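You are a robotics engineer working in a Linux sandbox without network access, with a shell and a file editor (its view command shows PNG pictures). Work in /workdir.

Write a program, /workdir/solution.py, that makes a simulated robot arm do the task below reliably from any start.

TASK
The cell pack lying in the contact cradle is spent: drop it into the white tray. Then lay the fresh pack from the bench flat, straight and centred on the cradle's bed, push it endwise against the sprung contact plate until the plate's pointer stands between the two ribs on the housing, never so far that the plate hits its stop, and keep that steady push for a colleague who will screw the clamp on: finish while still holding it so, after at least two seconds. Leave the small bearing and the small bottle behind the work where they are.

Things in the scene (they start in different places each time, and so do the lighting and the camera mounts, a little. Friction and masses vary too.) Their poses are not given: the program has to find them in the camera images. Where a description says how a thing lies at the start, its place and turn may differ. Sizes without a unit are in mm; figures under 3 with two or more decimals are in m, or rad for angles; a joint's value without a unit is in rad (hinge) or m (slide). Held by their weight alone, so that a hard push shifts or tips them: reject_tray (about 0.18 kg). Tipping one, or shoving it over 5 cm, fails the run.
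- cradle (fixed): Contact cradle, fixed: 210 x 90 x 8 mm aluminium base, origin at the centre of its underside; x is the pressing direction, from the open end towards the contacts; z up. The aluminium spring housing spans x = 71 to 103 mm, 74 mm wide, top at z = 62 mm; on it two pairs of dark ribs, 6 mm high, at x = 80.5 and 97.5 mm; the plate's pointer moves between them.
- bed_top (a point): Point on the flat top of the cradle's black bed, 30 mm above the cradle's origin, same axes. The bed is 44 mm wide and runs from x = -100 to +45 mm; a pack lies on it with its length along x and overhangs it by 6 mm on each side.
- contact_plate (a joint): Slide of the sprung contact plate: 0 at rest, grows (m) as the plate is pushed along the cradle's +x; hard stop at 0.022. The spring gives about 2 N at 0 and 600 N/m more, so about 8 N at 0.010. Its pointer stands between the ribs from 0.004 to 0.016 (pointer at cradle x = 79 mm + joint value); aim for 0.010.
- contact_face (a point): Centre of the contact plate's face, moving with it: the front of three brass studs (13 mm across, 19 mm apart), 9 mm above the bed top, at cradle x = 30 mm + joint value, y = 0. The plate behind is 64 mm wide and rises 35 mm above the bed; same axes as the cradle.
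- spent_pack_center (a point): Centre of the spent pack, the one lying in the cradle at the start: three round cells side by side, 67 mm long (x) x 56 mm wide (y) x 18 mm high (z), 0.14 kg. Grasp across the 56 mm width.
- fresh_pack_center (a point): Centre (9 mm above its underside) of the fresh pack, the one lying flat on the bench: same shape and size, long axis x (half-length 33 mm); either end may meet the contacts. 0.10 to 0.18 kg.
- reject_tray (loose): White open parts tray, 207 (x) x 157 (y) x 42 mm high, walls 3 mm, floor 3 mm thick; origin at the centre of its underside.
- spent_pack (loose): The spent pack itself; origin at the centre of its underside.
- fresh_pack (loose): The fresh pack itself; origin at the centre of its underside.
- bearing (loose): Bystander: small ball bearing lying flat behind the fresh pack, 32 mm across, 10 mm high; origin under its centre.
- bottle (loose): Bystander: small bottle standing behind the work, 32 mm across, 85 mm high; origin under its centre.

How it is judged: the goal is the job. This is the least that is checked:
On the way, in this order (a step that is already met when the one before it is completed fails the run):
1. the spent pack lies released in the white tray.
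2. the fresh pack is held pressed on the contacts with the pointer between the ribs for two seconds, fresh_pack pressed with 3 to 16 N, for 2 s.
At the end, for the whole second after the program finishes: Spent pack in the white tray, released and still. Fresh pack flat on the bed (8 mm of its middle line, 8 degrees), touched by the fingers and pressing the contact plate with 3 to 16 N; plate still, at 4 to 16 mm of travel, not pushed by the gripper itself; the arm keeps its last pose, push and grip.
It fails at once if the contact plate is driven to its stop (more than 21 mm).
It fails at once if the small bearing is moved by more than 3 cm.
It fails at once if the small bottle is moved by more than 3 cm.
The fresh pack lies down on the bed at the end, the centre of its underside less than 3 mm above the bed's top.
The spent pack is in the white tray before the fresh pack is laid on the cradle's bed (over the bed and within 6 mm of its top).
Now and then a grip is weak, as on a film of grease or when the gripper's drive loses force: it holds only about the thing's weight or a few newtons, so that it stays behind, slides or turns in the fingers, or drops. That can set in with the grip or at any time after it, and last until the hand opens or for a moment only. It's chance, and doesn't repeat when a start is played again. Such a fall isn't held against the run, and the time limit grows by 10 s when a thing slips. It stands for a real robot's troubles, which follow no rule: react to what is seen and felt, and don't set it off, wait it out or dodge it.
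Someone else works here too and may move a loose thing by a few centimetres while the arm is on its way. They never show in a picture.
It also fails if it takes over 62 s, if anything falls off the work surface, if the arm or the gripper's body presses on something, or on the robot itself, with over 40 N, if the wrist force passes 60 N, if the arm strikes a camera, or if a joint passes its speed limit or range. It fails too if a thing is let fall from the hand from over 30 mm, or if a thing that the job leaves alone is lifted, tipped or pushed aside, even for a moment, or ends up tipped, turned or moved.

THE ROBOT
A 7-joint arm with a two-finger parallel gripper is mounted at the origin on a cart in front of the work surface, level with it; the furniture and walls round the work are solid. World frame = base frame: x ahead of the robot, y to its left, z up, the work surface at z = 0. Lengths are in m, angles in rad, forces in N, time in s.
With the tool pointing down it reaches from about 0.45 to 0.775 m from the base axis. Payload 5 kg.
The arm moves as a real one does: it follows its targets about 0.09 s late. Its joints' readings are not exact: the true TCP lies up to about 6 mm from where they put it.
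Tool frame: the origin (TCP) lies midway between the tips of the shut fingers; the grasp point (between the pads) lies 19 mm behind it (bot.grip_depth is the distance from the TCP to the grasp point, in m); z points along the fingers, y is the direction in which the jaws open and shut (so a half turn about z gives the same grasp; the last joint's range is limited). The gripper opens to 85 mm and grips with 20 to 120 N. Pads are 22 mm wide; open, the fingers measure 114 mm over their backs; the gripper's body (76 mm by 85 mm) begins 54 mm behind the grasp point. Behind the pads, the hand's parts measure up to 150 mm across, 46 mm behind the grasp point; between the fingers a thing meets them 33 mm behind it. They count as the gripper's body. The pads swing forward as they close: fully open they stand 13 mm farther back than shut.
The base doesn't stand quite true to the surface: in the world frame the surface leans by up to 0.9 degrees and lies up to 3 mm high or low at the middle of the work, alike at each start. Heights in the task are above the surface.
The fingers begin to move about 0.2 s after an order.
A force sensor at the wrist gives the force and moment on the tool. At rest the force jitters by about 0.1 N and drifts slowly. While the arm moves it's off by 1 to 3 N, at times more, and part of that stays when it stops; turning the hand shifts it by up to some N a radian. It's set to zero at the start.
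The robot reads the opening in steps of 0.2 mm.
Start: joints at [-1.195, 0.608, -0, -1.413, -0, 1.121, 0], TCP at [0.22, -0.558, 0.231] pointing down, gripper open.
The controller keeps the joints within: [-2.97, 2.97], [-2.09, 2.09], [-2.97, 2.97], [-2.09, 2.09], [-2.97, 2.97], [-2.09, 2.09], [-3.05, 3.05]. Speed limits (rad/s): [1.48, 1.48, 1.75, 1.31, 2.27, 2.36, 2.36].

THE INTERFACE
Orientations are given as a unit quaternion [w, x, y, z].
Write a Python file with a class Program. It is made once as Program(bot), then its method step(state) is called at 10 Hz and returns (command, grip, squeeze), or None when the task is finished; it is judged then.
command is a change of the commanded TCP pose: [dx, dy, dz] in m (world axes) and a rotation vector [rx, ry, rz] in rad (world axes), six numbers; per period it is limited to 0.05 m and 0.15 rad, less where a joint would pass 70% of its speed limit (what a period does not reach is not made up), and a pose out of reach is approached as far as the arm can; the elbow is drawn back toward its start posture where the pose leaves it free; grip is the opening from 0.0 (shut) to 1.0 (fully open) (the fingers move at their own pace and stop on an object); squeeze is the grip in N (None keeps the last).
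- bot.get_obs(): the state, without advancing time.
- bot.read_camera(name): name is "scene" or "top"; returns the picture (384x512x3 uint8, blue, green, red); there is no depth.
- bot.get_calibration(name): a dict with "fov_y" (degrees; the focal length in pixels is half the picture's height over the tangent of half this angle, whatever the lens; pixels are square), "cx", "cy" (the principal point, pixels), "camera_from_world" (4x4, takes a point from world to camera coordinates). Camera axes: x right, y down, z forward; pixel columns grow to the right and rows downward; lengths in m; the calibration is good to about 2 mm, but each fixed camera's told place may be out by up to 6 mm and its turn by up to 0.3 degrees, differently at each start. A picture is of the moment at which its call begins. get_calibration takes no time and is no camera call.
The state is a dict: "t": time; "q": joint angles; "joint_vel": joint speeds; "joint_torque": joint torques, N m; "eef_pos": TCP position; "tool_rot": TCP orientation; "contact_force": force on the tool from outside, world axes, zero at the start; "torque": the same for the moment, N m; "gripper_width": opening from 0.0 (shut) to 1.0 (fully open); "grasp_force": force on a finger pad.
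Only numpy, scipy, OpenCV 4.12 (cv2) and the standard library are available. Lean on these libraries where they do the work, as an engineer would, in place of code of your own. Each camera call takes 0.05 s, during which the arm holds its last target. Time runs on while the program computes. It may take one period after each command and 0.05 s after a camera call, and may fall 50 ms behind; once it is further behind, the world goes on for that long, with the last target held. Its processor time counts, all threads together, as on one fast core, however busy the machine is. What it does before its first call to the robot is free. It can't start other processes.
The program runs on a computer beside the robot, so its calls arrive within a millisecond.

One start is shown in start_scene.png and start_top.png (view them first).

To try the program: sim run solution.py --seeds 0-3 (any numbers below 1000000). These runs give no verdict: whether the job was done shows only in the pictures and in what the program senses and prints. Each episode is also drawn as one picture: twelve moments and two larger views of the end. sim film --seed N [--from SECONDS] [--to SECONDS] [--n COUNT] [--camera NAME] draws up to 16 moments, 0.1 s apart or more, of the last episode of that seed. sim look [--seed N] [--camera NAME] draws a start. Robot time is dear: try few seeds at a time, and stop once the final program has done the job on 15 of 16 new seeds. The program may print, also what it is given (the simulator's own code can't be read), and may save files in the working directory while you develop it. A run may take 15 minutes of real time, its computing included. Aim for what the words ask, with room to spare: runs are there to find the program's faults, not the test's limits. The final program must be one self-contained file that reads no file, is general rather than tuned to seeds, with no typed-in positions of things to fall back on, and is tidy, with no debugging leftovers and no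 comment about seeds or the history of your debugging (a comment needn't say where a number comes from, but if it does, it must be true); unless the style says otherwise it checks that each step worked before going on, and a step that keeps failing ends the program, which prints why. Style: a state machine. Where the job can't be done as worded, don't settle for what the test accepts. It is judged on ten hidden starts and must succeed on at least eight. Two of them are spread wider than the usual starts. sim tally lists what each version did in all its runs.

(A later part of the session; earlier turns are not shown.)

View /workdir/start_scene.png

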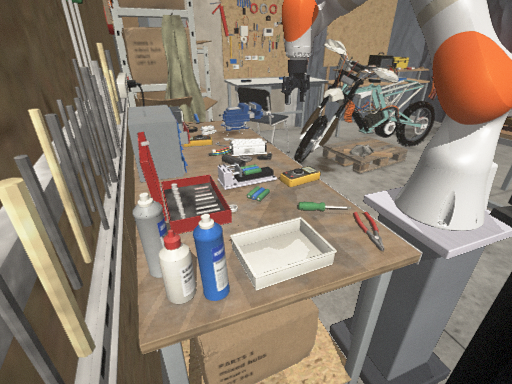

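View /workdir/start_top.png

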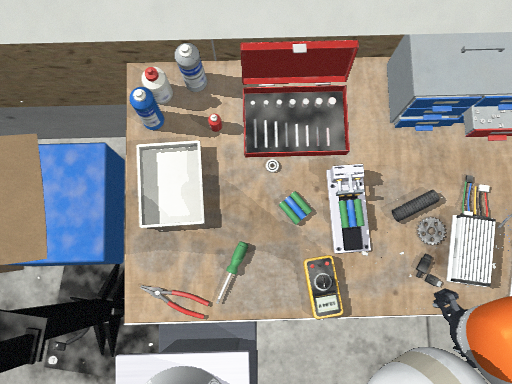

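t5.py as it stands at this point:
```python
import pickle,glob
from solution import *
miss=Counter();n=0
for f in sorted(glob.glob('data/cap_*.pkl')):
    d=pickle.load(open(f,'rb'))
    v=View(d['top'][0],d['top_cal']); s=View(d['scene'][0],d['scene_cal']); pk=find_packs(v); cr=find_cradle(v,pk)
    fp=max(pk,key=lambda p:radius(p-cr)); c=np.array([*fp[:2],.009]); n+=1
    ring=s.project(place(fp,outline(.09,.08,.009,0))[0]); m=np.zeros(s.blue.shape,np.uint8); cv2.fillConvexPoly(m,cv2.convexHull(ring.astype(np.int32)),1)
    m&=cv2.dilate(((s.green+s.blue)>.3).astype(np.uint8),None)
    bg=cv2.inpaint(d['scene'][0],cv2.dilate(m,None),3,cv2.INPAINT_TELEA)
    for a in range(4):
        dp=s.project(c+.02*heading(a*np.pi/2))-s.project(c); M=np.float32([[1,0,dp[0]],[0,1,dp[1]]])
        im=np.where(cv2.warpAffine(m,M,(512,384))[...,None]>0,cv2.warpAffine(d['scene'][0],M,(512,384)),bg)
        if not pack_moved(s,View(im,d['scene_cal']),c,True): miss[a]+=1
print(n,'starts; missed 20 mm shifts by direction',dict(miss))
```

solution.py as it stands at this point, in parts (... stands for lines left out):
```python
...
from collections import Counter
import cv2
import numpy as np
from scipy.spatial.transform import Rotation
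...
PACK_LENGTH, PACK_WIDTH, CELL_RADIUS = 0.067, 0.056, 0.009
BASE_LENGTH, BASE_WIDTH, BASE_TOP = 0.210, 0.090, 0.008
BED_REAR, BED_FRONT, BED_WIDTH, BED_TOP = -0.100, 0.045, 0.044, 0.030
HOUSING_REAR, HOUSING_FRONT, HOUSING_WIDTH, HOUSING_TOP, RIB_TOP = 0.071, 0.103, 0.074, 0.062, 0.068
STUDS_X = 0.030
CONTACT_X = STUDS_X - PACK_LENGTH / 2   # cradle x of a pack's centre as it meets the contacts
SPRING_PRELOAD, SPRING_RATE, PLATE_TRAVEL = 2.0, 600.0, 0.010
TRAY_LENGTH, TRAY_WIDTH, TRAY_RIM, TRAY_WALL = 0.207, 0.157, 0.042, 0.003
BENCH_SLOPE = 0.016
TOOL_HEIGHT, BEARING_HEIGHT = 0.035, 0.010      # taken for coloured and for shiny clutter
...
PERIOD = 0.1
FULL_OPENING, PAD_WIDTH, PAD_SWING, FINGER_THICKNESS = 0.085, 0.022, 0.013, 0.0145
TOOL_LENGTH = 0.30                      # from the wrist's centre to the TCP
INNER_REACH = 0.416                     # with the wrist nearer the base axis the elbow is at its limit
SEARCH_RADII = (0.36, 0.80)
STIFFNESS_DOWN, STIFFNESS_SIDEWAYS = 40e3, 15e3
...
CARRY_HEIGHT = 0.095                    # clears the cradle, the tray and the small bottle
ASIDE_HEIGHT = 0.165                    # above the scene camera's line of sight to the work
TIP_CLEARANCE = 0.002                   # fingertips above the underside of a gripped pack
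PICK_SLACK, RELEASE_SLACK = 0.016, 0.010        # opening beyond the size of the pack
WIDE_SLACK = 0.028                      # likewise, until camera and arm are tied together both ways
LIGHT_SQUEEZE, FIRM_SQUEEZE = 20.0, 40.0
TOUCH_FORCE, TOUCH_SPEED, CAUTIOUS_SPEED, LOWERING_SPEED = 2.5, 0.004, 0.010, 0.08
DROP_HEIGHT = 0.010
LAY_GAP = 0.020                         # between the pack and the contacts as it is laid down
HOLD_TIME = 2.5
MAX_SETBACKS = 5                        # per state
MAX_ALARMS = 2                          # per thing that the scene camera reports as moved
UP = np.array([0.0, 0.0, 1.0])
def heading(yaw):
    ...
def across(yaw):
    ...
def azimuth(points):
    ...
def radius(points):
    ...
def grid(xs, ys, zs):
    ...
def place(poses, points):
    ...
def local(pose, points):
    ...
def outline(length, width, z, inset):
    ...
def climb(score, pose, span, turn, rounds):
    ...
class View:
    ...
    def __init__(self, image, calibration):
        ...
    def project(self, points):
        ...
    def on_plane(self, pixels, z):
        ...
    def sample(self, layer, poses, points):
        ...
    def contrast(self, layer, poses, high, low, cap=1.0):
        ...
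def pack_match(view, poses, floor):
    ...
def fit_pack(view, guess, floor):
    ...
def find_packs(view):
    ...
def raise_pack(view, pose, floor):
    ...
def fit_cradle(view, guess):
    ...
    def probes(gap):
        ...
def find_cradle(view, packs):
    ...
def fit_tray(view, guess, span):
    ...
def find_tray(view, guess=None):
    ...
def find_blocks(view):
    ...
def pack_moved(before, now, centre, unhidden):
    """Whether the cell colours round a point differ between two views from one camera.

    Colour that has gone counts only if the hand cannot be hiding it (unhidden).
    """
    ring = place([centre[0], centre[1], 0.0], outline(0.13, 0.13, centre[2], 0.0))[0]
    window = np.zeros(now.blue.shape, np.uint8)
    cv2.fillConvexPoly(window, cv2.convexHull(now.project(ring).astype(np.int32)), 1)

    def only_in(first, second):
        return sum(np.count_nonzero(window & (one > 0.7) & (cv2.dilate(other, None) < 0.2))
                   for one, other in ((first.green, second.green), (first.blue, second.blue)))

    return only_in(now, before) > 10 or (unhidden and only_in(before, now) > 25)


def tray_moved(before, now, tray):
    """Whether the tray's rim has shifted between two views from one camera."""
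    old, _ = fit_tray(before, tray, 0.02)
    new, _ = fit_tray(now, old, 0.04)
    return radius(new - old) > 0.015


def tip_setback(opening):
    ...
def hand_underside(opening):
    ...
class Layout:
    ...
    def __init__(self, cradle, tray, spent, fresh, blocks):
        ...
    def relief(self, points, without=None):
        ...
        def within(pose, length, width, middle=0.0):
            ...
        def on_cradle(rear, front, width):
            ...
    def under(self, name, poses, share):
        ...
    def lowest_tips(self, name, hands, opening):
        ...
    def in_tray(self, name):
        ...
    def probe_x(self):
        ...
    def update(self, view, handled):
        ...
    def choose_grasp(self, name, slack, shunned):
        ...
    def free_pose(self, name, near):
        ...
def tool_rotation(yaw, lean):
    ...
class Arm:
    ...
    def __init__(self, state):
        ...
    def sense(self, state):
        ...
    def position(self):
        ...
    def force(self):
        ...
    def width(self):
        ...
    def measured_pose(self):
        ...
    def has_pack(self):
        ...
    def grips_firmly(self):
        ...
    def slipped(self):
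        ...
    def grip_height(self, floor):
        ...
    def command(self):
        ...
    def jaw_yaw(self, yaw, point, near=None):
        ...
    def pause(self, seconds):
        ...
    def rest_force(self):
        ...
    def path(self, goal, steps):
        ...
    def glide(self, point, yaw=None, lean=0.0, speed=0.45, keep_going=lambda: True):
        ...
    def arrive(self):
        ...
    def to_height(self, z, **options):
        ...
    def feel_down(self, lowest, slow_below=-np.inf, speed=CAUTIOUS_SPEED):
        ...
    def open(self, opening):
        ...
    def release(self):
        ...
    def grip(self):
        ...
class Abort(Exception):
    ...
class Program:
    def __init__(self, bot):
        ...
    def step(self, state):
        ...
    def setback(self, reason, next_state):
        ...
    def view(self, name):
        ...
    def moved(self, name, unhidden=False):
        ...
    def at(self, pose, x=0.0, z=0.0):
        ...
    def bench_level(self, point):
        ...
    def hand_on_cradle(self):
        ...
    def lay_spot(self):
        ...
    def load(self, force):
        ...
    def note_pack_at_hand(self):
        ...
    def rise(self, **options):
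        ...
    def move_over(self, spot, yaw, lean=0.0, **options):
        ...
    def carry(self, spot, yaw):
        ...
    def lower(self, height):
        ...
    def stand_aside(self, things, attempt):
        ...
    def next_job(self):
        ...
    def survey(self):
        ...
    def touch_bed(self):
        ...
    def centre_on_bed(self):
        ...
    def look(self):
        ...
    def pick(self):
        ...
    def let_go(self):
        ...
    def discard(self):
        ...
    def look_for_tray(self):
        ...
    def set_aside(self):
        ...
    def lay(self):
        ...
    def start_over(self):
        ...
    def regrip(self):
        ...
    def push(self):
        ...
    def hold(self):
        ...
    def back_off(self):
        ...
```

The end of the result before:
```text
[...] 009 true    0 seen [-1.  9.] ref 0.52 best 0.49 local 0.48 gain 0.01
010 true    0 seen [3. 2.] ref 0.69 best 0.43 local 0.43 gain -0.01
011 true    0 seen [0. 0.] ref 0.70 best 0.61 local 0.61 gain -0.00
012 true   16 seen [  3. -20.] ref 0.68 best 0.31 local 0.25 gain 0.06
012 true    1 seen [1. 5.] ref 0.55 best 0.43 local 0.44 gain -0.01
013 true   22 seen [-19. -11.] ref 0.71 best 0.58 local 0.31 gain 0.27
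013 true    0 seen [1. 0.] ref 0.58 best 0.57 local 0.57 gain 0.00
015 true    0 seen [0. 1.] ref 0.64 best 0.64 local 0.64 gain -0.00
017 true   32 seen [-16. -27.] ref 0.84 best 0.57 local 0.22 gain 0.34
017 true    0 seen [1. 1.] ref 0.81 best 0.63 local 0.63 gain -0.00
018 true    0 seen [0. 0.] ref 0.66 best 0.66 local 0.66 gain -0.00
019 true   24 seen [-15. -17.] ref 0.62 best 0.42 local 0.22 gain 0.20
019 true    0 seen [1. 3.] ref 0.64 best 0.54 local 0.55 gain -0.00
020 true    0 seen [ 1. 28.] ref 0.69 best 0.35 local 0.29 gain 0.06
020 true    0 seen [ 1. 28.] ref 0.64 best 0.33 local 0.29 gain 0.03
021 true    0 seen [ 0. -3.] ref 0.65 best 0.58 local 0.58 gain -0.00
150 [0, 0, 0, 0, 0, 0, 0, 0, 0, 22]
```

```bash
cd /workdir; python3 - <<'E'
s=open('solution.py').read()
def rep(a,b):
    global s
    assert s.count(a)==1,a
    s=s.replace(a,b)
rep('''    new, _ = fit_tray(now, old, 0.04)
    return radius(new - old) > 0.015
''','''    new, score = fit_tray(now, old, 0.04)
    return radius(new - old) > 0.015 and score > fit_tray(now, old, 0.004)[1] + 0.1
''')
rep("only_in(now, before) > 10","only_in(now, before) > 4")
open('solution.py','w').write(s)
E
python3 t5.py; awk 'length>120{print FNR": "length}' solution.py; python3 -m pyflakes solution.py 2>&1 | head; sed -n '1,/^class Arm/p' solution.py
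```

```text
88 starts; missed 20 mm shifts by direction {1: 3, 3: 1, 2: 1}
"""Swap the cell pack in the contact cradle and hold the fresh one against the sprung plate.

The top camera finds the cradle, the tray and the packs; the scene camera watches whether they
stay put while the arm hides them from above. Cameras and arm disagree by several millimetres,
so the fingers feel for the cradle's bed to tie the two together. The push is measured from
where the contacts are felt and is checked against the spring's force.

Program is a state machine. Each state is a generator that yields once per control period and
returns the next state.
"""
from collections import Counter

import cv2
import numpy as np
from scipy.spatial.transform import Rotation

# The things (m, N).
PACK_LENGTH, PACK_WIDTH, CELL_RADIUS = 0.067, 0.056, 0.009
BASE_LENGTH, BASE_WIDTH, BASE_TOP = 0.210, 0.090, 0.008
BED_REAR, BED_FRONT, BED_WIDTH, BED_TOP = -0.100, 0.045, 0.044, 0.030
HOUSING_REAR, HOUSING_FRONT, HOUSING_WIDTH, HOUSING_TOP, RIB_TOP = 0.071, 0.103, 0.074, 0.062, 0.068
STUDS_X = 0.030
CONTACT_X = STUDS_X - PACK_LENGTH / 2   # cradle x of a pack's centre as it meets the contacts
SPRING_PRELOAD, SPRING_RATE, PLATE_TRAVEL = 2.0, 600.0, 0.010
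TRAY_LENGTH, TRAY_WIDTH, TRAY_RIM, TRAY_WALL = 0.207, 0.157, 0.042, 0.003
BENCH_SLOPE = 0.016
TOOL_HEIGHT, BEARING_HEIGHT = 0.035, 0.010      # taken for coloured and for shiny clutter

# The robot (m, N, s).
PERIOD = 0.1
FULL_OPENING, PAD_WIDTH, PAD_SWING, FINGER_THICKNESS = 0.085, 0.022, 0.013, 0.0145
TOOL_LENGTH = 0.30                      # from the wrist's centre to the TCP
INNER_REACH = 0.416                     # with the wrist nearer the base axis the elbow is at its limit
SEARCH_RADII = (0.36, 0.80)
STIFFNESS_DOWN, STIFFNESS_SIDEWAYS = 40e3, 15e3

# How the job is done (m, N, s).
CARRY_HEIGHT = 0.095                    # clears the cradle, the tray and the small bottle
ASIDE_HEIGHT = 0.165                    # above the scene camera's line of sight to the work
TIP_CLEARANCE = 0.002                   # fingertips above the underside of a gripped pack
PICK_SLACK, RELEASE_SLACK = 0.016, 0.010        # opening beyond the size of the pack
WIDE_SLACK = 0.028                      # likewise, until camera and arm are tied together both ways
LIGHT_SQUEEZE, FIRM_SQUEEZE = 20.0, 40.0
TOUCH_FORCE, TOUCH_SPEED, CAUTIOUS_SPEED, LOWERING_SPEED = 2.5, 0.004, 0.010, 0.08
DROP_HEIGHT = 0.010
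LAY_GAP = 0.020                         # between the pack and the contacts as it is laid down
HOLD_TIME = 2.5
MAX_SETBACKS = 5                        # per state
MAX_ALARMS = 2                          # per thing that the scene camera reports as moved

UP = np.array([0.0, 0.0, 1.0])


def heading(yaw):
    return np.array([np.cos(yaw), np.sin(yaw), 0.0])


def across(yaw):
    return heading(yaw + np.pi / 2)


def azimuth(points):
    return np.arctan2(points[..., 1], points[..., 0])


def radius(points):
    return np.hypot(points[..., 0], points[..., 1])


def grid(xs, ys, zs):
    return np.stack(np.meshgrid(xs, ys, zs), axis=-1).reshape(-1, 3)


def place(poses, points):
    """World positions (n, m, 3) of m body points under n flat poses (x, y, yaw)."""
    x, y, yaw = np.atleast_2d(poses).T[:, :, None]
    px, py, pz = np.atleast_2d(points).T
    c, s = np.cos(yaw), np.sin(yaw)
    return np.stack([x + c * px - s * py, y + s * px + c * py, pz + 0 * x], axis=-1)


def local(pose, points):
    """The x and y of world points in the frame of a flat pose."""
    axes = np.array([heading(pose[2])[:2], across(pose[2])[:2]])
    return (points[..., :2] - pose[:2]) @ axes.T


def outline(length, width, z, inset):
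    """Points along the sides of a level rectangle, drawn in by inset."""
    spread = np.linspace(-0.42, 0.42, 10)
    x, y = length / 2 - inset, width / 2 - inset
    return np.vstack([grid(spread * length, [-y, y], [z]), grid([-x, x], spread * width, [z])])


def climb(score, pose, span, turn, rounds):
    """The best-scoring flat pose near a guess and its score, by ever finer grids."""
    steps = np.linspace(-1, 1, 7)
    for _ in range(rounds):
        poses = pose + grid(steps * span, steps * span, steps * turn)
        values = score(poses)
        pose = poses[values.argmax()]
        span, turn = 0.45 * span, 0.45 * turn
    return pose, float(values.max())


class View:
    """One picture with its camera model and colour layers that shadows hardly change."""

    def __init__(self, image, calibration):
        focal = image.shape[0] / 2 / np.tan(np.radians(calibration["fov_y"]) / 2)
        intrinsics = np.array([[focal, 0, calibration["cx"]], [0, focal, calibration["cy"]], [0, 0, 1]])
        extrinsics = np.asarray(calibration["camera_from_world"])
        self.matrix = intrinsics @ extrinsics[:3]
        self.eye = np.linalg.inv(extrinsics)[:3, 3]
        b, g, r = cv2.split(cv2.GaussianBlur(image.astype(np.float32), (0, 0), 0.6))
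        total = b + g + r + 30
        self.green = np.clip((g - np.maximum(r, b)) / total / 0.10 - 0.2, 0, 1)
        self.blue = np.clip((b - np.maximum(r, g)) / total / 0.12 - 0.2, 0, 1)
        self.yellow, self.red = (g - b) / total, (r - g) / total
        self.light = np.log(np.minimum(np.minimum(b, g), r) + 15)

    def project(self, points):
        homogeneous = points @ self.matrix[:, :3].T + self.matrix[:, 3]
        return homogeneous[..., :2] / homogeneous[..., 2:]

    def on_plane(self, pixels, z):
        """World x and y of pixels that show a level plane at height z."""
        m = self.matrix
        to_image = np.column_stack([m[:, 0], m[:, 1], m[:, 2] * z + m[:, 3]])
        pixels = np.asarray(pixels, float).reshape(-1, 1, 2)
        return cv2.perspectiveTransform(pixels, np.linalg.inv(to_image))[:, 0]

    def sample(self, layer, poses, points):
        pixels = self.project(place(poses, points)).astype(np.float32)
        return cv2.remap(layer, pixels, None, cv2.INTER_LINEAR, borderMode=cv2.BORDER_REPLICATE)

    def contrast(self, layer, poses, high, low, cap=1.0):
        """Mean step of a layer between paired body points, for each pose."""
        step = self.sample(layer, poses, high) - self.sample(layer, poses, low)
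        return np.tanh(step / cap).mean(axis=1)


def pack_match(view, poses, floor):
    """How well (0 to 1) each pose shows the green-blue-green stripes of a pack at height floor."""
    along = np.linspace(-0.45, 0.45, 9) * PACK_LENGTH
    stripes = ((view.green, -PACK_WIDTH / 3), (view.blue, 0.0), (view.green, PACK_WIDTH / 3))
    return np.min([view.sample(layer, poses, grid(along, [y], [floor + CELL_RADIUS])).mean(axis=1)
                   for layer, y in stripes], axis=0)


def fit_pack(view, guess, floor):
    """The pose of a pack at height floor, from the edges of its cells near a guess."""
    cells = view.green + view.blue
    body, middle = ([outline(PACK_LENGTH, width, floor + CELL_RADIUS, inset) for inset in (0.002, -0.002)]
                    for width in (PACK_WIDTH, PACK_WIDTH / 3))
    return climb(lambda p: view.contrast(cells, p, *body) + view.contrast(view.blue, p, *middle),
                 guess, 0.005, 0.18, 5)[0]


def find_packs(view):
    """Poses of the packs in sight, the plainest first, as if they lay on the bench."""
    _, _, stats, centres = cv2.connectedComponentsWithStats((view.blue > 0.5).astype(np.uint8))
    ticks = np.linspace(-0.02, 0.02, 11)
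    offsets = grid(ticks, ticks, np.arange(0, np.pi, np.pi / 15))
    found = []
    for area, centre in zip(stats[:, cv2.CC_STAT_AREA], view.on_plane(centres, CELL_RADIUS)):
        if 60 < area < 600 and SEARCH_RADII[0] < radius(centre) < SEARCH_RADII[1]:
            poses = np.append(centre, 0.0) + offsets
            pose = fit_pack(view, poses[pack_match(view, poses, 0.0).argmax()], 0.0)
            found.append((pack_match(view, pose, 0.0)[0], pose))
    packs = []
    for match, pose in sorted(found, key=lambda item: -item[0]):
        if match > 0.45 and all(radius(pose - other) > CELL_RADIUS for other in packs):
            packs.append(pose)
    return packs


def raise_pack(view, pose, floor):
    """The pose of a pack found on the bench, given that it really lies at height floor."""
    pixel = view.project(np.array([pose[0], pose[1], CELL_RADIUS]))
    guess = np.array([*view.on_plane(pixel, floor + CELL_RADIUS)[0], pose[2]])
    return fit_pack(view, guess, floor)


def fit_cradle(view, guess):
    """Pose and score of the cradle near a guess: a bright base round a black bed."""
    eye = local(guess, view.eye)
    base_x, bed_x = np.linspace(-0.098, 0.025, 16), np.linspace(-0.085, -0.060, 6)

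    def probes(gap):
        """Points just off the edges, on their bright side if gap is positive."""
        rows = [grid([-BASE_LENGTH / 2 + gap], [-0.040, -0.032, 0.032, 0.040], [BASE_TOP / 2]),
                grid([BED_REAR - gap], np.linspace(-0.015, 0.015, 6),
                     [BASE_TOP if eye[0] < BED_REAR else BED_TOP])]
        for side in (-1, 1):
            flank_seen = side * eye[1] > BED_WIDTH / 2
            rows.append(grid(base_x, [side * (BASE_WIDTH / 2 - gap)], [BASE_TOP / 2]))
            rows.append(grid(bed_x, [side * (BED_WIDTH / 2 + gap)], [BASE_TOP if flank_seen else BED_TOP]))
        return np.vstack(rows)

    pose = guess
    for gap, span, turn, rounds in ((0.004, 0.025, 0.15, 3), (0.002, 0.004, 0.04, 4)):
        bright, dark = probes(gap), probes(-gap)
        pose, value = climb(lambda p: view.contrast(view.light, p, bright, dark), pose, span, turn, rounds)
    return pose, value


def find_cradle(view, packs):
    """The cradle's pose, looked for under each pack in both directions, or None."""
    housing = grid([(HOUSING_REAR + HOUSING_FRONT) / 2], np.linspace(-0.025, 0.025, 5), [HOUSING_TOP])
    bed = grid([BED_REAR + 0.015], np.linspace(-0.012, 0.012, 5), [BED_TOP])
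    fits = []
    for pack in packs:
        x, y, yaw = raise_pack(view, pack, BED_TOP)
        for direction in (yaw, yaw + np.pi):
            ahead = 0.015 * heading(direction)
            pose, value = fit_cradle(view, np.array([x + ahead[0], y + ahead[1], direction]))
            if value > 0.3 and view.contrast(view.light, pose, housing, bed)[0] > 0.3:
                fits.append((pose, value))
    return max(fits, key=lambda fit: fit[1])[0] if fits else None


def fit_tray(view, guess, span):
    """Pose and score of the tray's bright rim near a guess."""
    rim, outside = (outline(TRAY_LENGTH, TRAY_WIDTH, TRAY_RIM, inset) for inset in (0.002, -0.006))
    return climb(lambda p: view.contrast(view.light, p, rim, outside, 0.4), guess, span, 0.15, 4)


def find_tray(view, guess=None):
    """The tray's pose, looked for near a guess or else wherever the arm reaches, or None."""
    turns = np.arange(0, np.pi, np.pi / 12)
    if guess is None:
        ticks = np.arange(-SEARCH_RADII[1], SEARCH_RADII[1], 0.015)
        poses = grid(ticks[ticks > 0], ticks, turns)
        poses = poses[(radius(poses) > SEARCH_RADII[0]) & (radius(poses) < SEARCH_RADII[1])]
    else:
        ticks = np.linspace(-0.07, 0.07, 15)
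        poses = guess + grid(ticks, ticks, turns)
    inside, outside = (outline(TRAY_LENGTH, TRAY_WIDTH, TRAY_RIM, inset)[::3] for inset in (0.016, -0.018))
    values = np.concatenate([view.contrast(view.light, part, inside, outside, 0.4)
                             for part in np.array_split(poses, 8)])
    fits = [fit_tray(view, pose, 0.015) for pose in poses[np.argsort(-values)[:5]]]
    pose, value = max(fits, key=lambda fit: fit[1])
    return pose if value > 0.6 else None


def find_blocks(view):
    """Boxes (pose, length, width, height) round the things that stand out from the wooden bench."""
    wood = cv2.medianBlur((40 * view.light).astype(np.uint8), 31) / 40
    coloured = (view.green > 0.7) | (view.yellow > 0.115) | (view.red > 0.2)
    shiny = (view.light > wood + 0.35) & (view.yellow + view.red < 0.06)
    blocks = []
    for mask, height in ((coloured, TOOL_HEIGHT), (shiny, BEARING_HEIGHT)):
        for contour in cv2.findContours(mask.astype(np.uint8), cv2.RETR_EXTERNAL, cv2.CHAIN_APPROX_SIMPLE)[0]:
            centre, size, angle = cv2.minAreaRect(view.on_plane(contour, 0.7 * height).astype(np.float32))
            if 0.015 < min(size) < 0.1 and SEARCH_RADII[0] - 0.1 < np.hypot(*centre) < SEARCH_RADII[1]:
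                blocks.append((np.array([*centre, np.radians(angle)]), *size, height))
    return blocks


def pack_moved(before, now, centre, unhidden):
    """Whether the cell colours round a point differ between two views from one camera.

    Colour that has gone counts only if the hand cannot be hiding it (unhidden).
    """
    ring = place([centre[0], centre[1], 0.0], outline(0.13, 0.13, centre[2], 0.0))[0]
    window = np.zeros(now.blue.shape, np.uint8)
    cv2.fillConvexPoly(window, cv2.convexHull(now.project(ring).astype(np.int32)), 1)

    def only_in(first, second):
        return sum(np.count_nonzero(window & (one > 0.7) & (cv2.dilate(other, None) < 0.2))
                   for one, other in ((first.green, second.green), (first.blue, second.blue)))

    return only_in(now, before) > 4 or (unhidden and only_in(before, now) > 25)


def tray_moved(before, now, tray):
    """Whether the tray's rim has shifted between two views from one camera."""
    old, _ = fit_tray(before, tray, 0.02)
    new, score = fit_tray(now, old, 0.04)
    return radius(new - old) > 0.015 and score > fit_tray(now, old, 0.004)[1] + 0.1


def tip_setback(opening):
    """How far behind the TCP the fingertips stand at an opening."""
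    return PAD_SWING * (opening / FULL_OPENING) ** 3.3


def hand_underside(opening):
    """Points under the fingers and their flaring links: x, y from the TCP, height above the tips."""
    beyond_pad = np.linspace(0, 0.032, 8)
    rise = np.where(beyond_pad > FINGER_THICKNESS, 0.028 + 1.3 * (beyond_pad - FINGER_THICKNESS), 0.0)
    return np.array([[x, side * (opening / 2 + y), z] for x in np.linspace(-0.012, 0.012, 5)
                     for side in (-1, 1) for y, z in zip(beyond_pad, rise)])


class Layout:
    """Flat poses (x, y, yaw) of the cradle, the tray and the packs as the top camera has them."""

    def __init__(self, cradle, tray, spent, fresh, blocks):
        self.cradle, self.tray = cradle, tray
        self.packs = {"spent": spent, "fresh": fresh}
        self.floors = {"spent": BED_TOP, "fresh": 0.0}      # heights of their undersides
        self.clutter = []                                   # the blocks that are no part of those
        for pose, length, width, height in blocks:
            core = place(pose, outline(length, width, 0.0, 0.3 * min(length, width)))
            if not self.relief(core).any():
                self.clutter.append((pose, length, width, height))

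    def relief(self, points, without=None):
        """Height of the known things at world points, leaving out one pack."""
        def within(pose, length, width, middle=0.0):
            x, y = np.moveaxis(local(pose, points), -1, 0)
            return (np.abs(x - middle) < length / 2 + 0.002) & (np.abs(y) < width / 2 + 0.002)

        def on_cradle(rear, front, width):
            return within(self.cradle, front - rear, width, (front + rear) / 2)

        hollow = within(self.tray, TRAY_LENGTH - 0.014, TRAY_WIDTH - 0.014)
        heights = [np.where(hollow, TRAY_WALL, TRAY_RIM) * within(self.tray, TRAY_LENGTH, TRAY_WIDTH),
                   BASE_TOP * within(self.cradle, BASE_LENGTH, BASE_WIDTH),
                   BED_TOP * on_cradle(BED_REAR, BED_FRONT, BED_WIDTH),
                   RIB_TOP * on_cradle(STUDS_X + 0.004, HOUSING_FRONT, HOUSING_WIDTH)]
        heights += [(self.floors[name] + 2 * CELL_RADIUS) * within(pose, PACK_LENGTH, PACK_WIDTH)
                    for name, pose in self.packs.items() if name != without]
        heights += [height * within(pose, length, width) for pose, length, width, height in self.clutter]
        return np.max(heights, axis=0)

    def under(self, name, poses, share):
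        """Heights of what lies under the middle share of a pack, were it at each of some poses."""
        ticks = np.linspace(-0.5, 0.5, 11) * share
        return self.relief(place(poses, grid(ticks * PACK_LENGTH, ticks * PACK_WIDTH, [0.0])), name)

    def lowest_tips(self, name, hands, opening):
        """How low the fingertips can go round a pack at each of some flat poses of the hand."""
        points = place(hands, hand_underside(opening))
        return (self.relief(points, name) - points[..., 2]).max(axis=1)

    def in_tray(self, name):
        room = np.array([TRAY_LENGTH, TRAY_WIDTH]) / 2 - 0.02
        return bool(np.all(np.abs(local(self.tray, self.packs[name])) < room))

    def probe_x(self):
        """Cradle x at which the fingers can get at the bed's open end, or None if a pack is there."""
        for x in BED_REAR + np.array([0.022, 0.016, 0.010]):
            spot = place(self.cradle, grid(x + np.array([0.0, 0.012, 0.024]), [-0.035, 0.0, 0.035], [0.0]))
            if self.relief(spot).max() <= BED_TOP:
                return x
        return None

    def update(self, view, handled):
        """Takes in a new top view and returns the names of the packs seen.

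        The packs look alike: they are told apart by the one not being handled moving least.
        """
        tray = find_tray(view, self.tray)
        self.tray = self.tray if tray is None else tray
        seen = find_packs(view)[:2]
        names = min((("spent", "fresh"), ("fresh", "spent")), key=lambda order: sum(
            (1 if name == handled else 3) * radius(pose - self.packs[name]) for name, pose in zip(order, seen)))
        self.packs.update(zip(names, seen))
        for name, pose in zip(names, seen):
            self.floors[name] = self.under(name, pose, 0.2).min()
            self.packs[name] = raise_pack(view, pose, self.floors[name])
        return names[:len(seen)]

    def choose_grasp(self, name, slack, shunned):
        """The least hindered hand pose round a pack, the size it grips and the opening for it.

        Across the width and in the middle is preferred; a grip of the shunned size comes last.
        """
        offsets = grid([0.0, -0.007, 0.007], [0.0, -0.005, 0.005], [0.0])
        options = []
        for turn, span, penalty in ((0.0, PACK_WIDTH, 0.0), (np.pi / 2, PACK_LENGTH, 0.005)):
            middle = self.packs[name] + [0.0, 0.0, turn]
            hands = place(middle, offsets)[0] + [0.0, 0.0, middle[2]]
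            opening = min(span + slack, FULL_OPENING)
            hindrance = np.maximum(self.lowest_tips(name, hands, opening) - self.floors[name], 0)
            costs = (hindrance + 3 * np.maximum(INNER_REACH + 0.004 - radius(hands), 0) + 0.1 * radius(offsets)
                     + penalty + 0.02 * (span == shunned))
            options.append((costs.min(), hands[costs.argmin()], span, opening))
        return min(options, key=lambda option: option[0])[1:]

    def free_pose(self, name, near):
        """A pose close to near where a pack lies flat with room for the fingers on all its sides."""
        offsets = grid([0.0, -0.015, 0.015], [0.0, -0.02, 0.02], np.arange(-6, 6) * np.pi / 12)
        poses = near + offsets
        costs = (self.under(name, poses, 1.0).max(axis=1)
                 + self.lowest_tips(name, poses, FULL_OPENING)
                 + self.lowest_tips(name, poses + [0.0, 0.0, np.pi / 2], FULL_OPENING)
                 + np.maximum(INNER_REACH + 0.01 - radius(poses), 0)
                 + 0.05 * radius(offsets) + 0.0002 * np.abs(offsets[:, 2]))
        return poses[costs.argmin()]


def tool_rotation(yaw, lean):
    """Tool down with its jaws across yaw and the wrist leaning towards yaw."""
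    return Rotation.from_euler("ZYX", [yaw, lean, np.pi])


class Arm:
```

```bash
cd /workdir; md5sum solution.py; sim run solution.py --seeds 1000-1003; sim run solution.py --seeds 1004-1007
```

```text
f47bafb4826a718d6f4230db1169b22b  solution.py
seed 1000: ran (47.78 s, 0.38 s of it while the program computed)
  peaks (forces smoothed over 0.04 s; joint_speed as a share of its limit): {'wrist_N': 15.28, 'joint_speed': 0.58}; upsets: ['reject_tray was moved 30 mm at 12.6 s']
  printed:
    13.9 s, discard: the tray has been moved
    28.7 s, pick: the pack slipped on lifting
    Pushing with 8.3 N at 9.3 mm past the first contact.
    Done: the fresh pack is held on the contacts.
seed 1001: ran (44.37 s, 0.32 s of it while the program computed)
  peaks (forces smoothed over 0.04 s; joint_speed as a share of its limit): {'wrist_N': 19.42, 'joint_speed': 0.6}; upsets: ['reject_tray was moved 31 mm at 15.9 s']
  printed:
    16.8 s, discard: the tray has been moved
    Pushing with 7.4 N at 9.3 mm past the first contact.
    Done: the fresh pack is held on the contacts.
seed 1002: ran (39.62 s, 0.32 s of it while the program computed)
  peaks (forces smoothed over 0.04 s; joint_speed as a share of its limit): {'wrist_N': 27.08, 'joint_speed': 0.57}
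  printed:
    Pushing with 7.9 N at 9.3 mm past the first contact.
    Done: the fresh pack is held on the contacts.
seed 1003: ran (47.26 s, 0.31 s of it while the program computed)
  peaks (forces smoothed over 0.04 s; joint_speed as a share of its limit): {'wrist_N': 33.26, 'joint_speed': 0.55}; upsets: ['reject_tray was moved 34 mm at 1.7 s']
  printed:
    17.0 s, discard: the tray has been moved
    37.5 s, lay: the pack has shifted in the fingers
    Pushing with 7.5 N at 9.2 mm past the first contact.
    Done: the fresh pack is held on the contacts.
seed 1000 drawn, picture: /workdir/pics/film_115_1000.png
seed 1001 drawn, picture: /workdir/pics/film_115_1001.png
seed 1002 drawn, picture: /workdir/pics/film_115_1002.png
seed 1003 drawn, picture: /workdir/pics/film_115_1003.png
4 run
seed 1004: ran (47.42 s, 0.42 s of it while the program computed)
  peaks (forces smoothed over 0.04 s; joint_speed as a share of its limit): {'wrist_N': 22.59, 'joint_speed': 0.55}; upsets: ['reject_tray was moved 32 mm at 1.2 s']
  printed:
    16.1 s, discard: the tray has been moved
    29.6 s, pick: the pack slipped on lifting
    Pushing with 8.4 N at 9.2 mm past the first contact.
    Done: the fresh pack is held on the contacts.
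seed 1005: ran (40.03 s, 0.33 s of it while the program computed)
  peaks (forces smoothed over 0.04 s; joint_speed as a share of its limit): {'wrist_N': 21.56, 'joint_speed': 0.56}
  printed:
    Pushing with 8.7 N at 10.1 mm past the first contact.
    Done: the fresh pack is held on the contacts.
seed 1006: ran (39.87 s, 0.32 s of it while the program computed)
  peaks (forces smoothed over 0.04 s; joint_speed as a share of its limit): {'wrist_N': 17.02, 'joint_speed': 0.62}; upsets: ['reject_tray was moved 27 mm at 13.0 s']
  printed:
    14.3 s, discard: the tray has been moved
    Pushing with 7.6 N at 9.3 mm past the first contact.
    Done: the fresh pack is held on the contacts.
seed 1007: ran (40.35 s, 0.4 s of it while the program computed)
  peaks (forces smoothed over 0.04 s; joint_speed as a share of its limit): {'wrist_N': 23.33, 'joint_speed': 0.47}; upsets: ['reject_tray was moved 19 mm at 13.1 s']
  printed:
    14.4 s, discard: the tray has been moved
    Pushing with 8.9 N at 9.3 mm past the first contact.
    Done: the fresh pack is held on the contacts.
seed 1004 drawn, picture: /workdir/pics/film_119_1004.png
seed 1005 drawn, picture: /workdir/pics/film_119_1005.png
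seed 1006 drawn, picture: /workdir/pics/film_119_1006.png
seed 1007 drawn, picture: /workdir/pics/film_119_1007.png
4 run
```

```bash
cd /workdir; sim run solution.py --seeds 1008-1011 | grep -v drawn; sim run solution.py --seeds 1012-1015 | grep -v drawn; python3 - <<'E'
import cv2,glob,numpy as np
for j in range(2):
    ims=[]
    for s in range(1000+8*j,1008+8*j):
        im=cv2.imread(sorted(glob.glob(f'pics/film_*_{s}.png'))[-1])
        a=cv2.resize(im[675+110:675+390,120:490],None,fx=1.2,fy=1.2,interpolation=cv2.INTER_CUBIC)
        b=cv2.resize(im[675+150:675+330,600+200:600+440],(448,a.shape[0]),interpolation=cv2.INTER_CUBIC)
        c=cv2.convertScaleAbs(np.hstack([a,b]),alpha=1.5); cv2.putText(c,str(s),(5,20),0,.7,(0,255,255),2); ims.append(c)
    cv2.imwrite(f'end{j}.png',np.vstack([np.hstack(ims[i:i+2]) for i in range(0,8,2)]))
E
```

View /workdir/end0.png

View /workdir/end1.png

```text
seed 1008: ran (41.78 s, 0.33 s of it while the program computed)
  peaks (forces smoothed over 0.04 s; joint_speed as a share of its limit): {'wrist_N': 18.18, 'joint_speed': 0.59}; upsets: ['reject_tray was moved 19 mm at 13.3 s']
  printed:
    14.8 s, discard: the tray has been moved
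    Pushing with 7.6 N at 9.3 mm past the first contact.
    Done: the fresh pack is held on the contacts.
seed 1009: ran (43.95 s, 0.3 s of it while the program computed)
  peaks (forces smoothed over 0.04 s; joint_speed as a share of its limit): {'wrist_N': 21.23, 'joint_speed': 0.55}; upsets: ['reject_tray was moved 32 mm at 15.7 s']
  printed:
    16.8 s, discard: the tray has been moved
    Pushing with 9.0 N at 10.1 mm past the first contact.
    Done: the fresh pack is held on the contacts.
seed 1010: ran (38.98 s, 0.38 s of it while the program computed)
  peaks (forces smoothed over 0.04 s; joint_speed as a share of its limit): {'wrist_N': 15.41, 'joint_speed': 0.57}
  printed:
    Pushing with 7.4 N at 9.3 mm past the first contact.
    Done: the fresh pack is held on the contacts.
seed 1011: ran (41.06 s, 0.41 s of it while the program computed)
  peaks (forces smoothed over 0.04 s; joint_speed as a share of its limit): {'wrist_N': 17.38, 'joint_speed': 0.56}; upsets: ['reject_tray was moved 32 mm at 12.9 s']
  printed:
    13.9 s, discard: the tray has been moved
    Pushing with 8.7 N at 9.3 mm past the first contact.
    Done: the fresh pack is held on the contacts.
4 run
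seed 1012: ran (39.61 s, 0.31 s of it while the program computed)
  peaks (forces smoothed over 0.04 s; joint_speed as a share of its limit): {'wrist_N': 22.17, 'joint_speed': 0.5}
  printed:
    Pushing with 8.4 N at 9.3 mm past the first contact.
    Done: the fresh pack is held on the contacts.
seed 1013: ran (42.55 s, 0.3 s of it while the program computed)
  peaks (forces smoothed over 0.04 s; joint_speed as a share of its limit): {'wrist_N': 29.35, 'joint_speed': 0.51}; upsets: ['reject_tray was moved 30 mm at 16.0 s']
  printed:
    17.0 s, discard: the tray has been moved
    Pushing with 8.2 N at 9.3 mm past the first contact.
    Done: the fresh pack is held on the contacts.
seed 1014: ran (39.07 s, 0.37 s of it while the program computed)
  peaks (forces smoothed over 0.04 s; joint_speed as a share of its limit): {'wrist_N': 15.15, 'joint_speed': 0.55}
  printed:
    Pushing with 7.2 N at 9.3 mm past the first contact.
    Done: the fresh pack is held on the contacts.
seed 1015: ran (39.94 s, 0.19 s of it while the program computed)
  peaks (forces smoothed over 0.04 s; joint_speed as a share of its limit): {'wrist_N': 14.78, 'joint_speed': 0.56}; upsets: ['reject_tray was moved 29 mm at 12.7 s']
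  printed:
    13.7 s, discard: the tray has been moved
    Pushing with 8.3 N at 9.3 mm past the first contact.
    Done: the fresh pack is held on the contacts.
4 run
```

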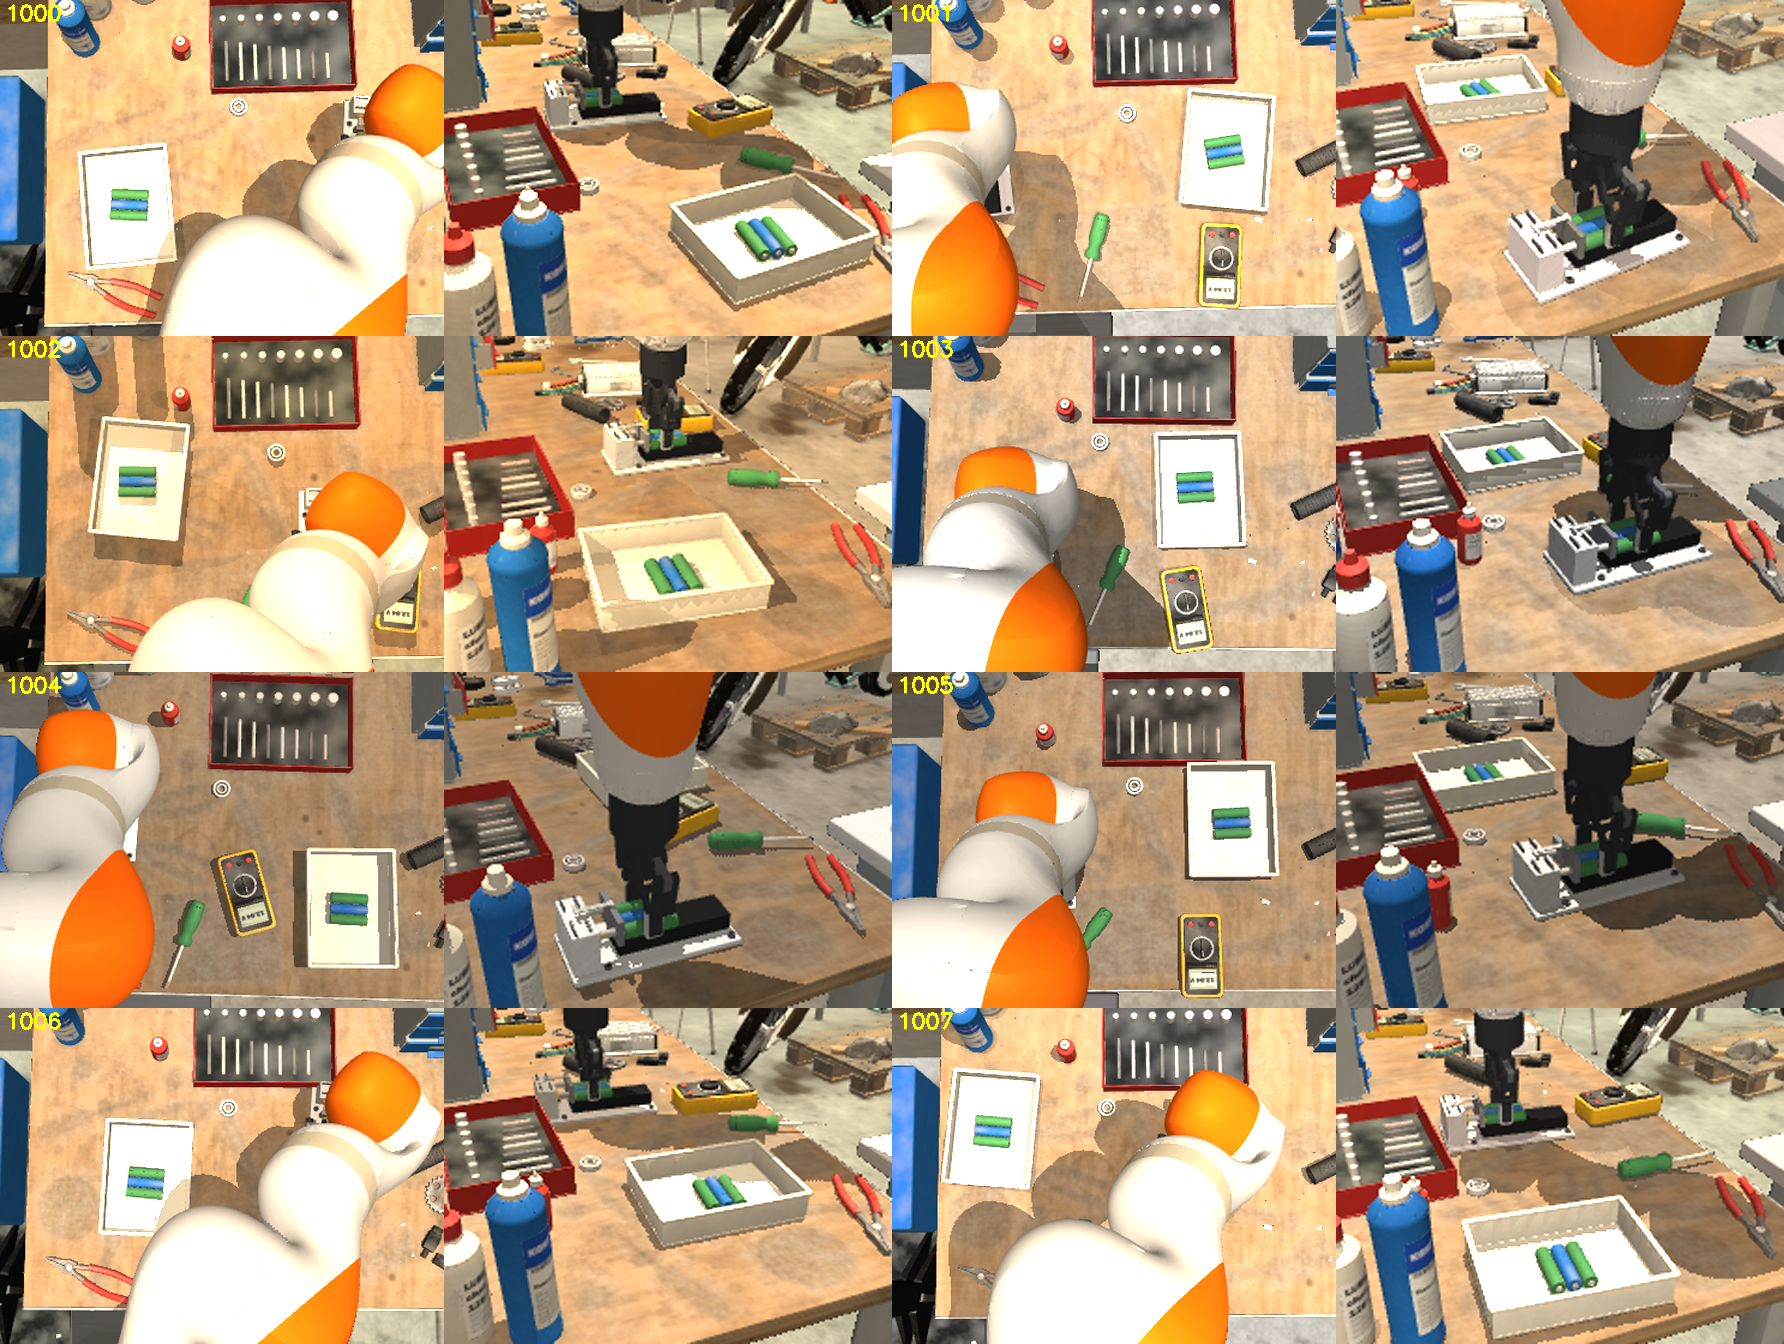

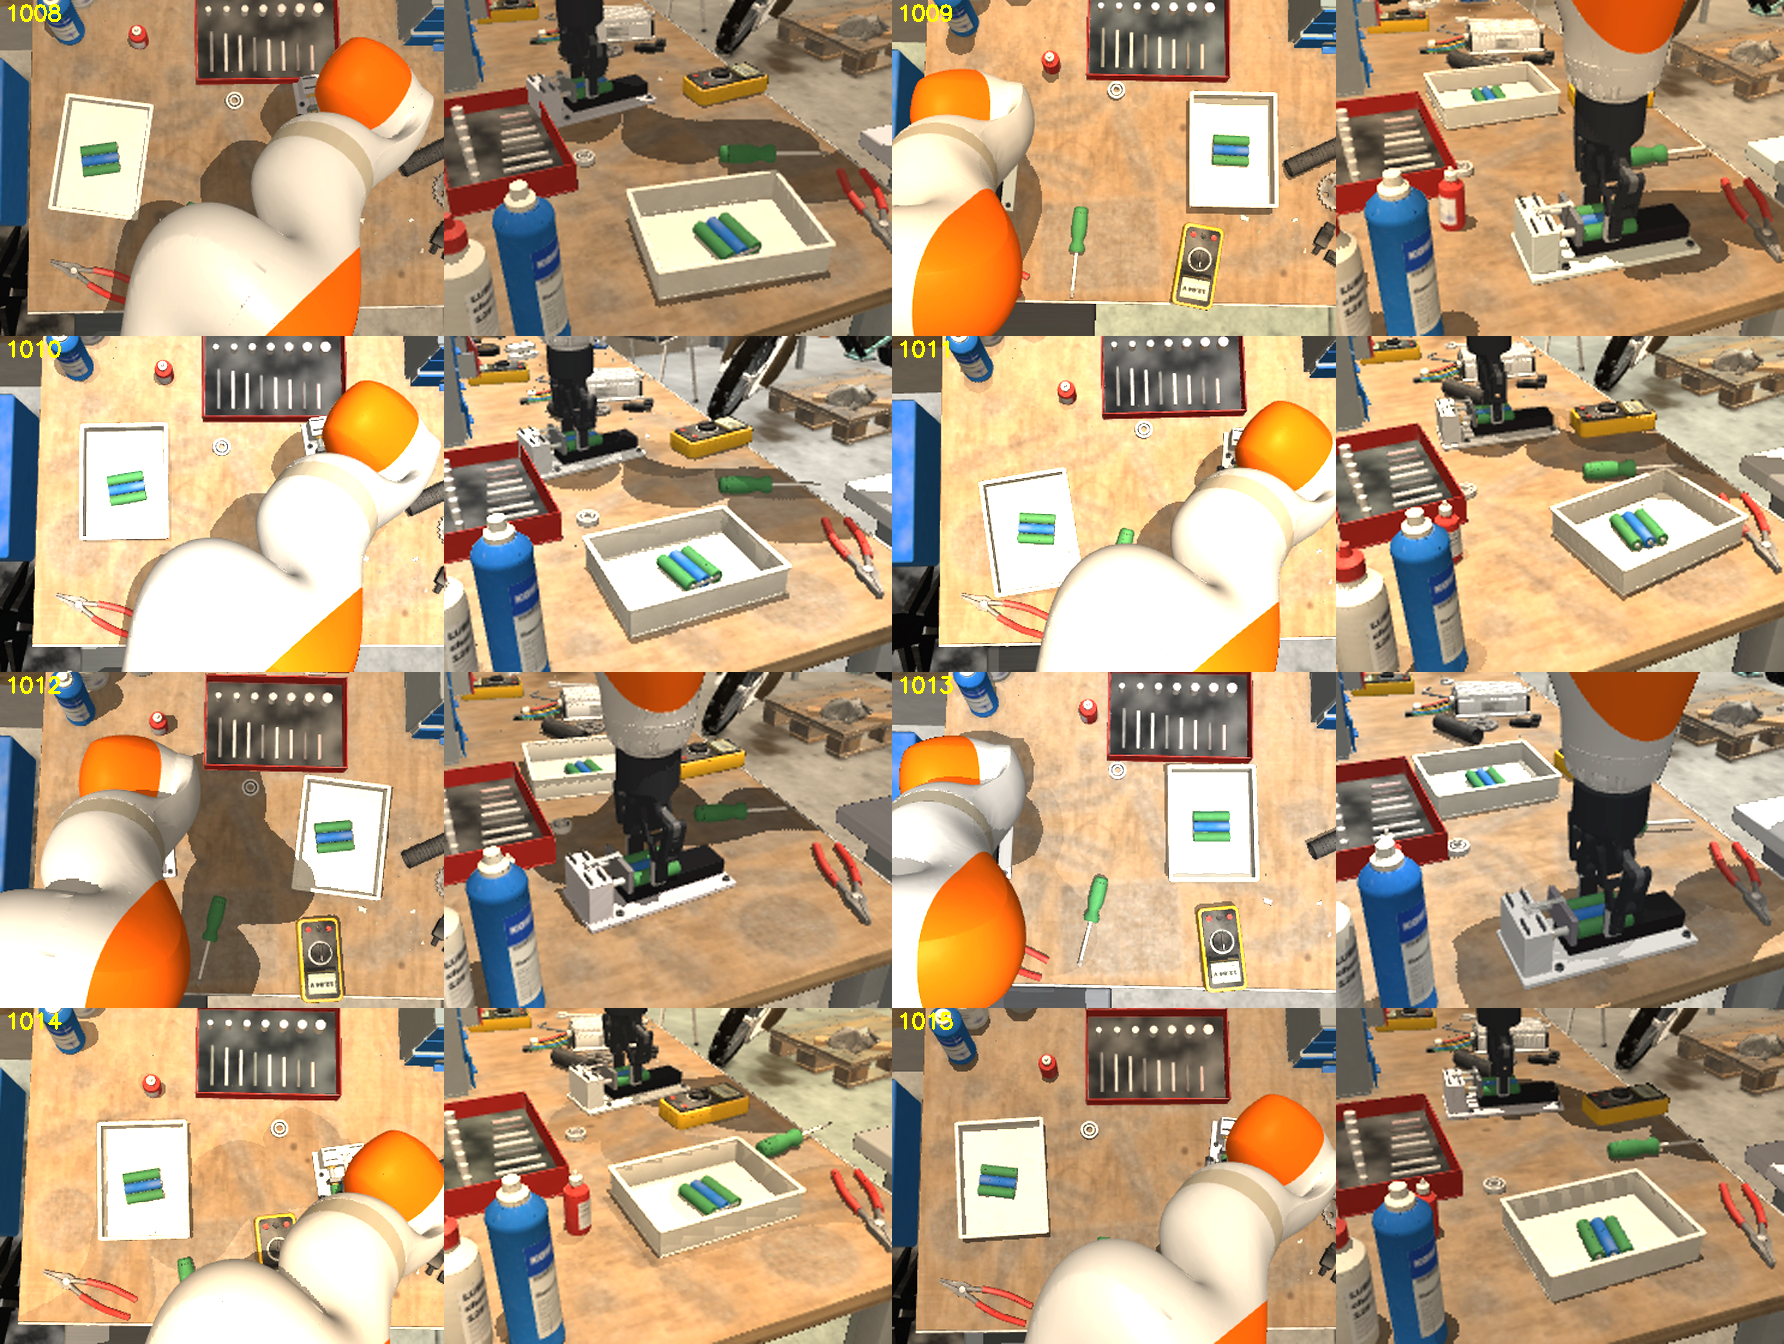

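```bash
cd /workdir; md5sum solution.py; sim tally | cut -c1-220 | tail -40; grep -n -i -e seed -e debug -e pickle -e "open(.*['\"]" solution.py
```

```text
f47bafb4826a718d6f4230db1169b22b  solution.py
versions 1-6: 97 runs
version 7, devm.py: 4 runs, on seeds 110,121,143,145; peak wrist force 28 N, highest fall 4 mm, largest shift of a thing to be left alone 0 mm
version 8, devi.py: 1 runs, on seeds 8; peak wrist force 25 N, highest fall 36 mm, largest shift of a thing to be left alone 0 mm
version 9, devi.py: 1 runs, on seeds 9; peak wrist force 15 N, highest fall 51 mm, largest shift of a thing to be left alone 0 mm
version 10, devi.py: 1 runs, on seeds 10; peak wrist force 24 N, highest fall 36 mm, largest shift of a thing to be left alone 0 mm
version 11, devi.py: 1 runs, on seeds 11; peak wrist force 24 N, highest fall 46 mm, largest shift of a thing to be left alone 0 mm
version 12, devi.py: 1 runs, on seeds 12; peak wrist force 62 N, highest fall 78 mm, largest shift of a thing to be left alone 41 mm
version 13, devi.py: 1 runs, on seeds 13; peak wrist force 18 N, highest fall 6 mm, largest shift of a thing to be left alone 0 mm
version 14, devi.py: 1 runs, on seeds 12; peak wrist force 14 N, highest fall 59 mm, largest shift of a thing to be left alone 42 mm
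version 15, dev.py: 1 runs, on seeds 108; peak wrist force 33 N, highest fall 1 mm, largest shift of a thing to be left alone 0 mm
version 16, devi.py: 1 runs, on seeds 14; peak wrist force 18 N, highest fall 4 mm, largest shift of a thing to be left alone 0 mm
version 17, devi.py: 1 runs, on seeds 15; peak wrist force 20 N, highest fall 0 mm, largest shift of a thing to be left alone 0 mm
version 18, solution.py as it stands: 16 runs, on seeds 1000-1015; peak wrist force 33 N, highest fall 9 mm, largest shift of a thing to be left alone 0 mm
```

```bash
cd /workdir; python3 - <<'E'
import pickle,cv2,numpy as np
D=pickle.load(open('logs/r018.pkl','rb')); ims=[]
for t,tag,name,im,cal in D['views']:
    if name=='top':
        c=cv2.resize(im[140:325,150:380],None,fx=2.5,fy=2.5,interpolation=cv2.INTER_CUBIC); cv2.putText(c,'%.1f s'%t,(5,20),0,.7,(0,255,255),2); ims.append(c)
cv2.imwrite('o.png',np.hstack(ims))
E
```

View /workdir/o.png

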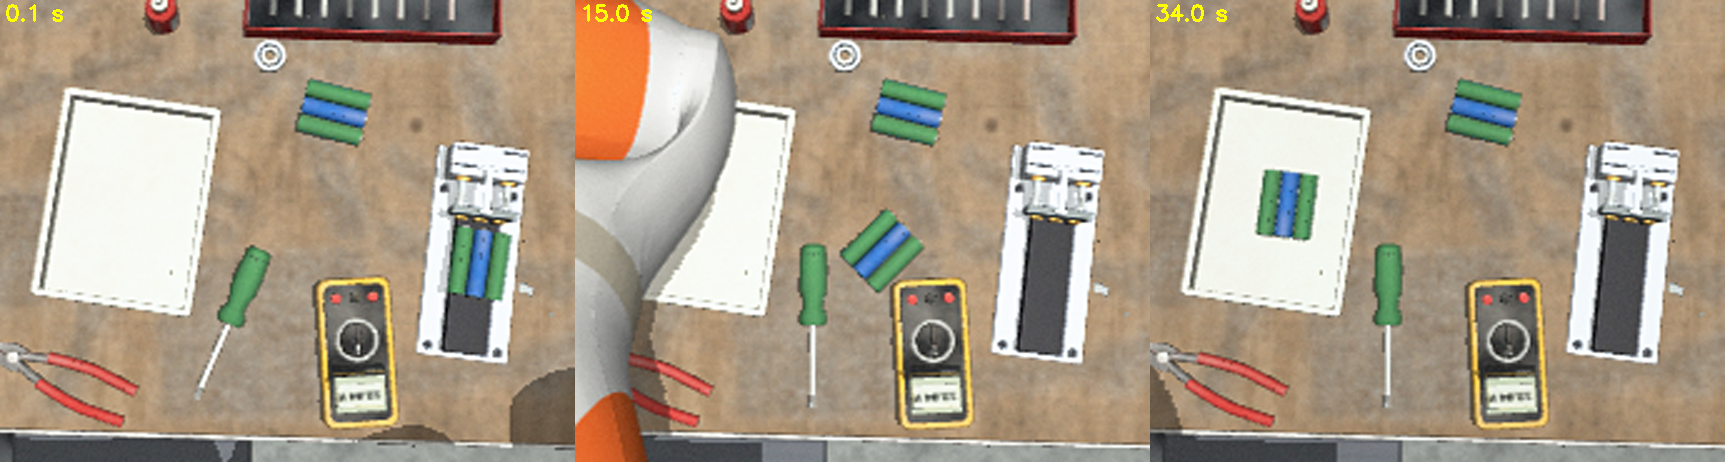

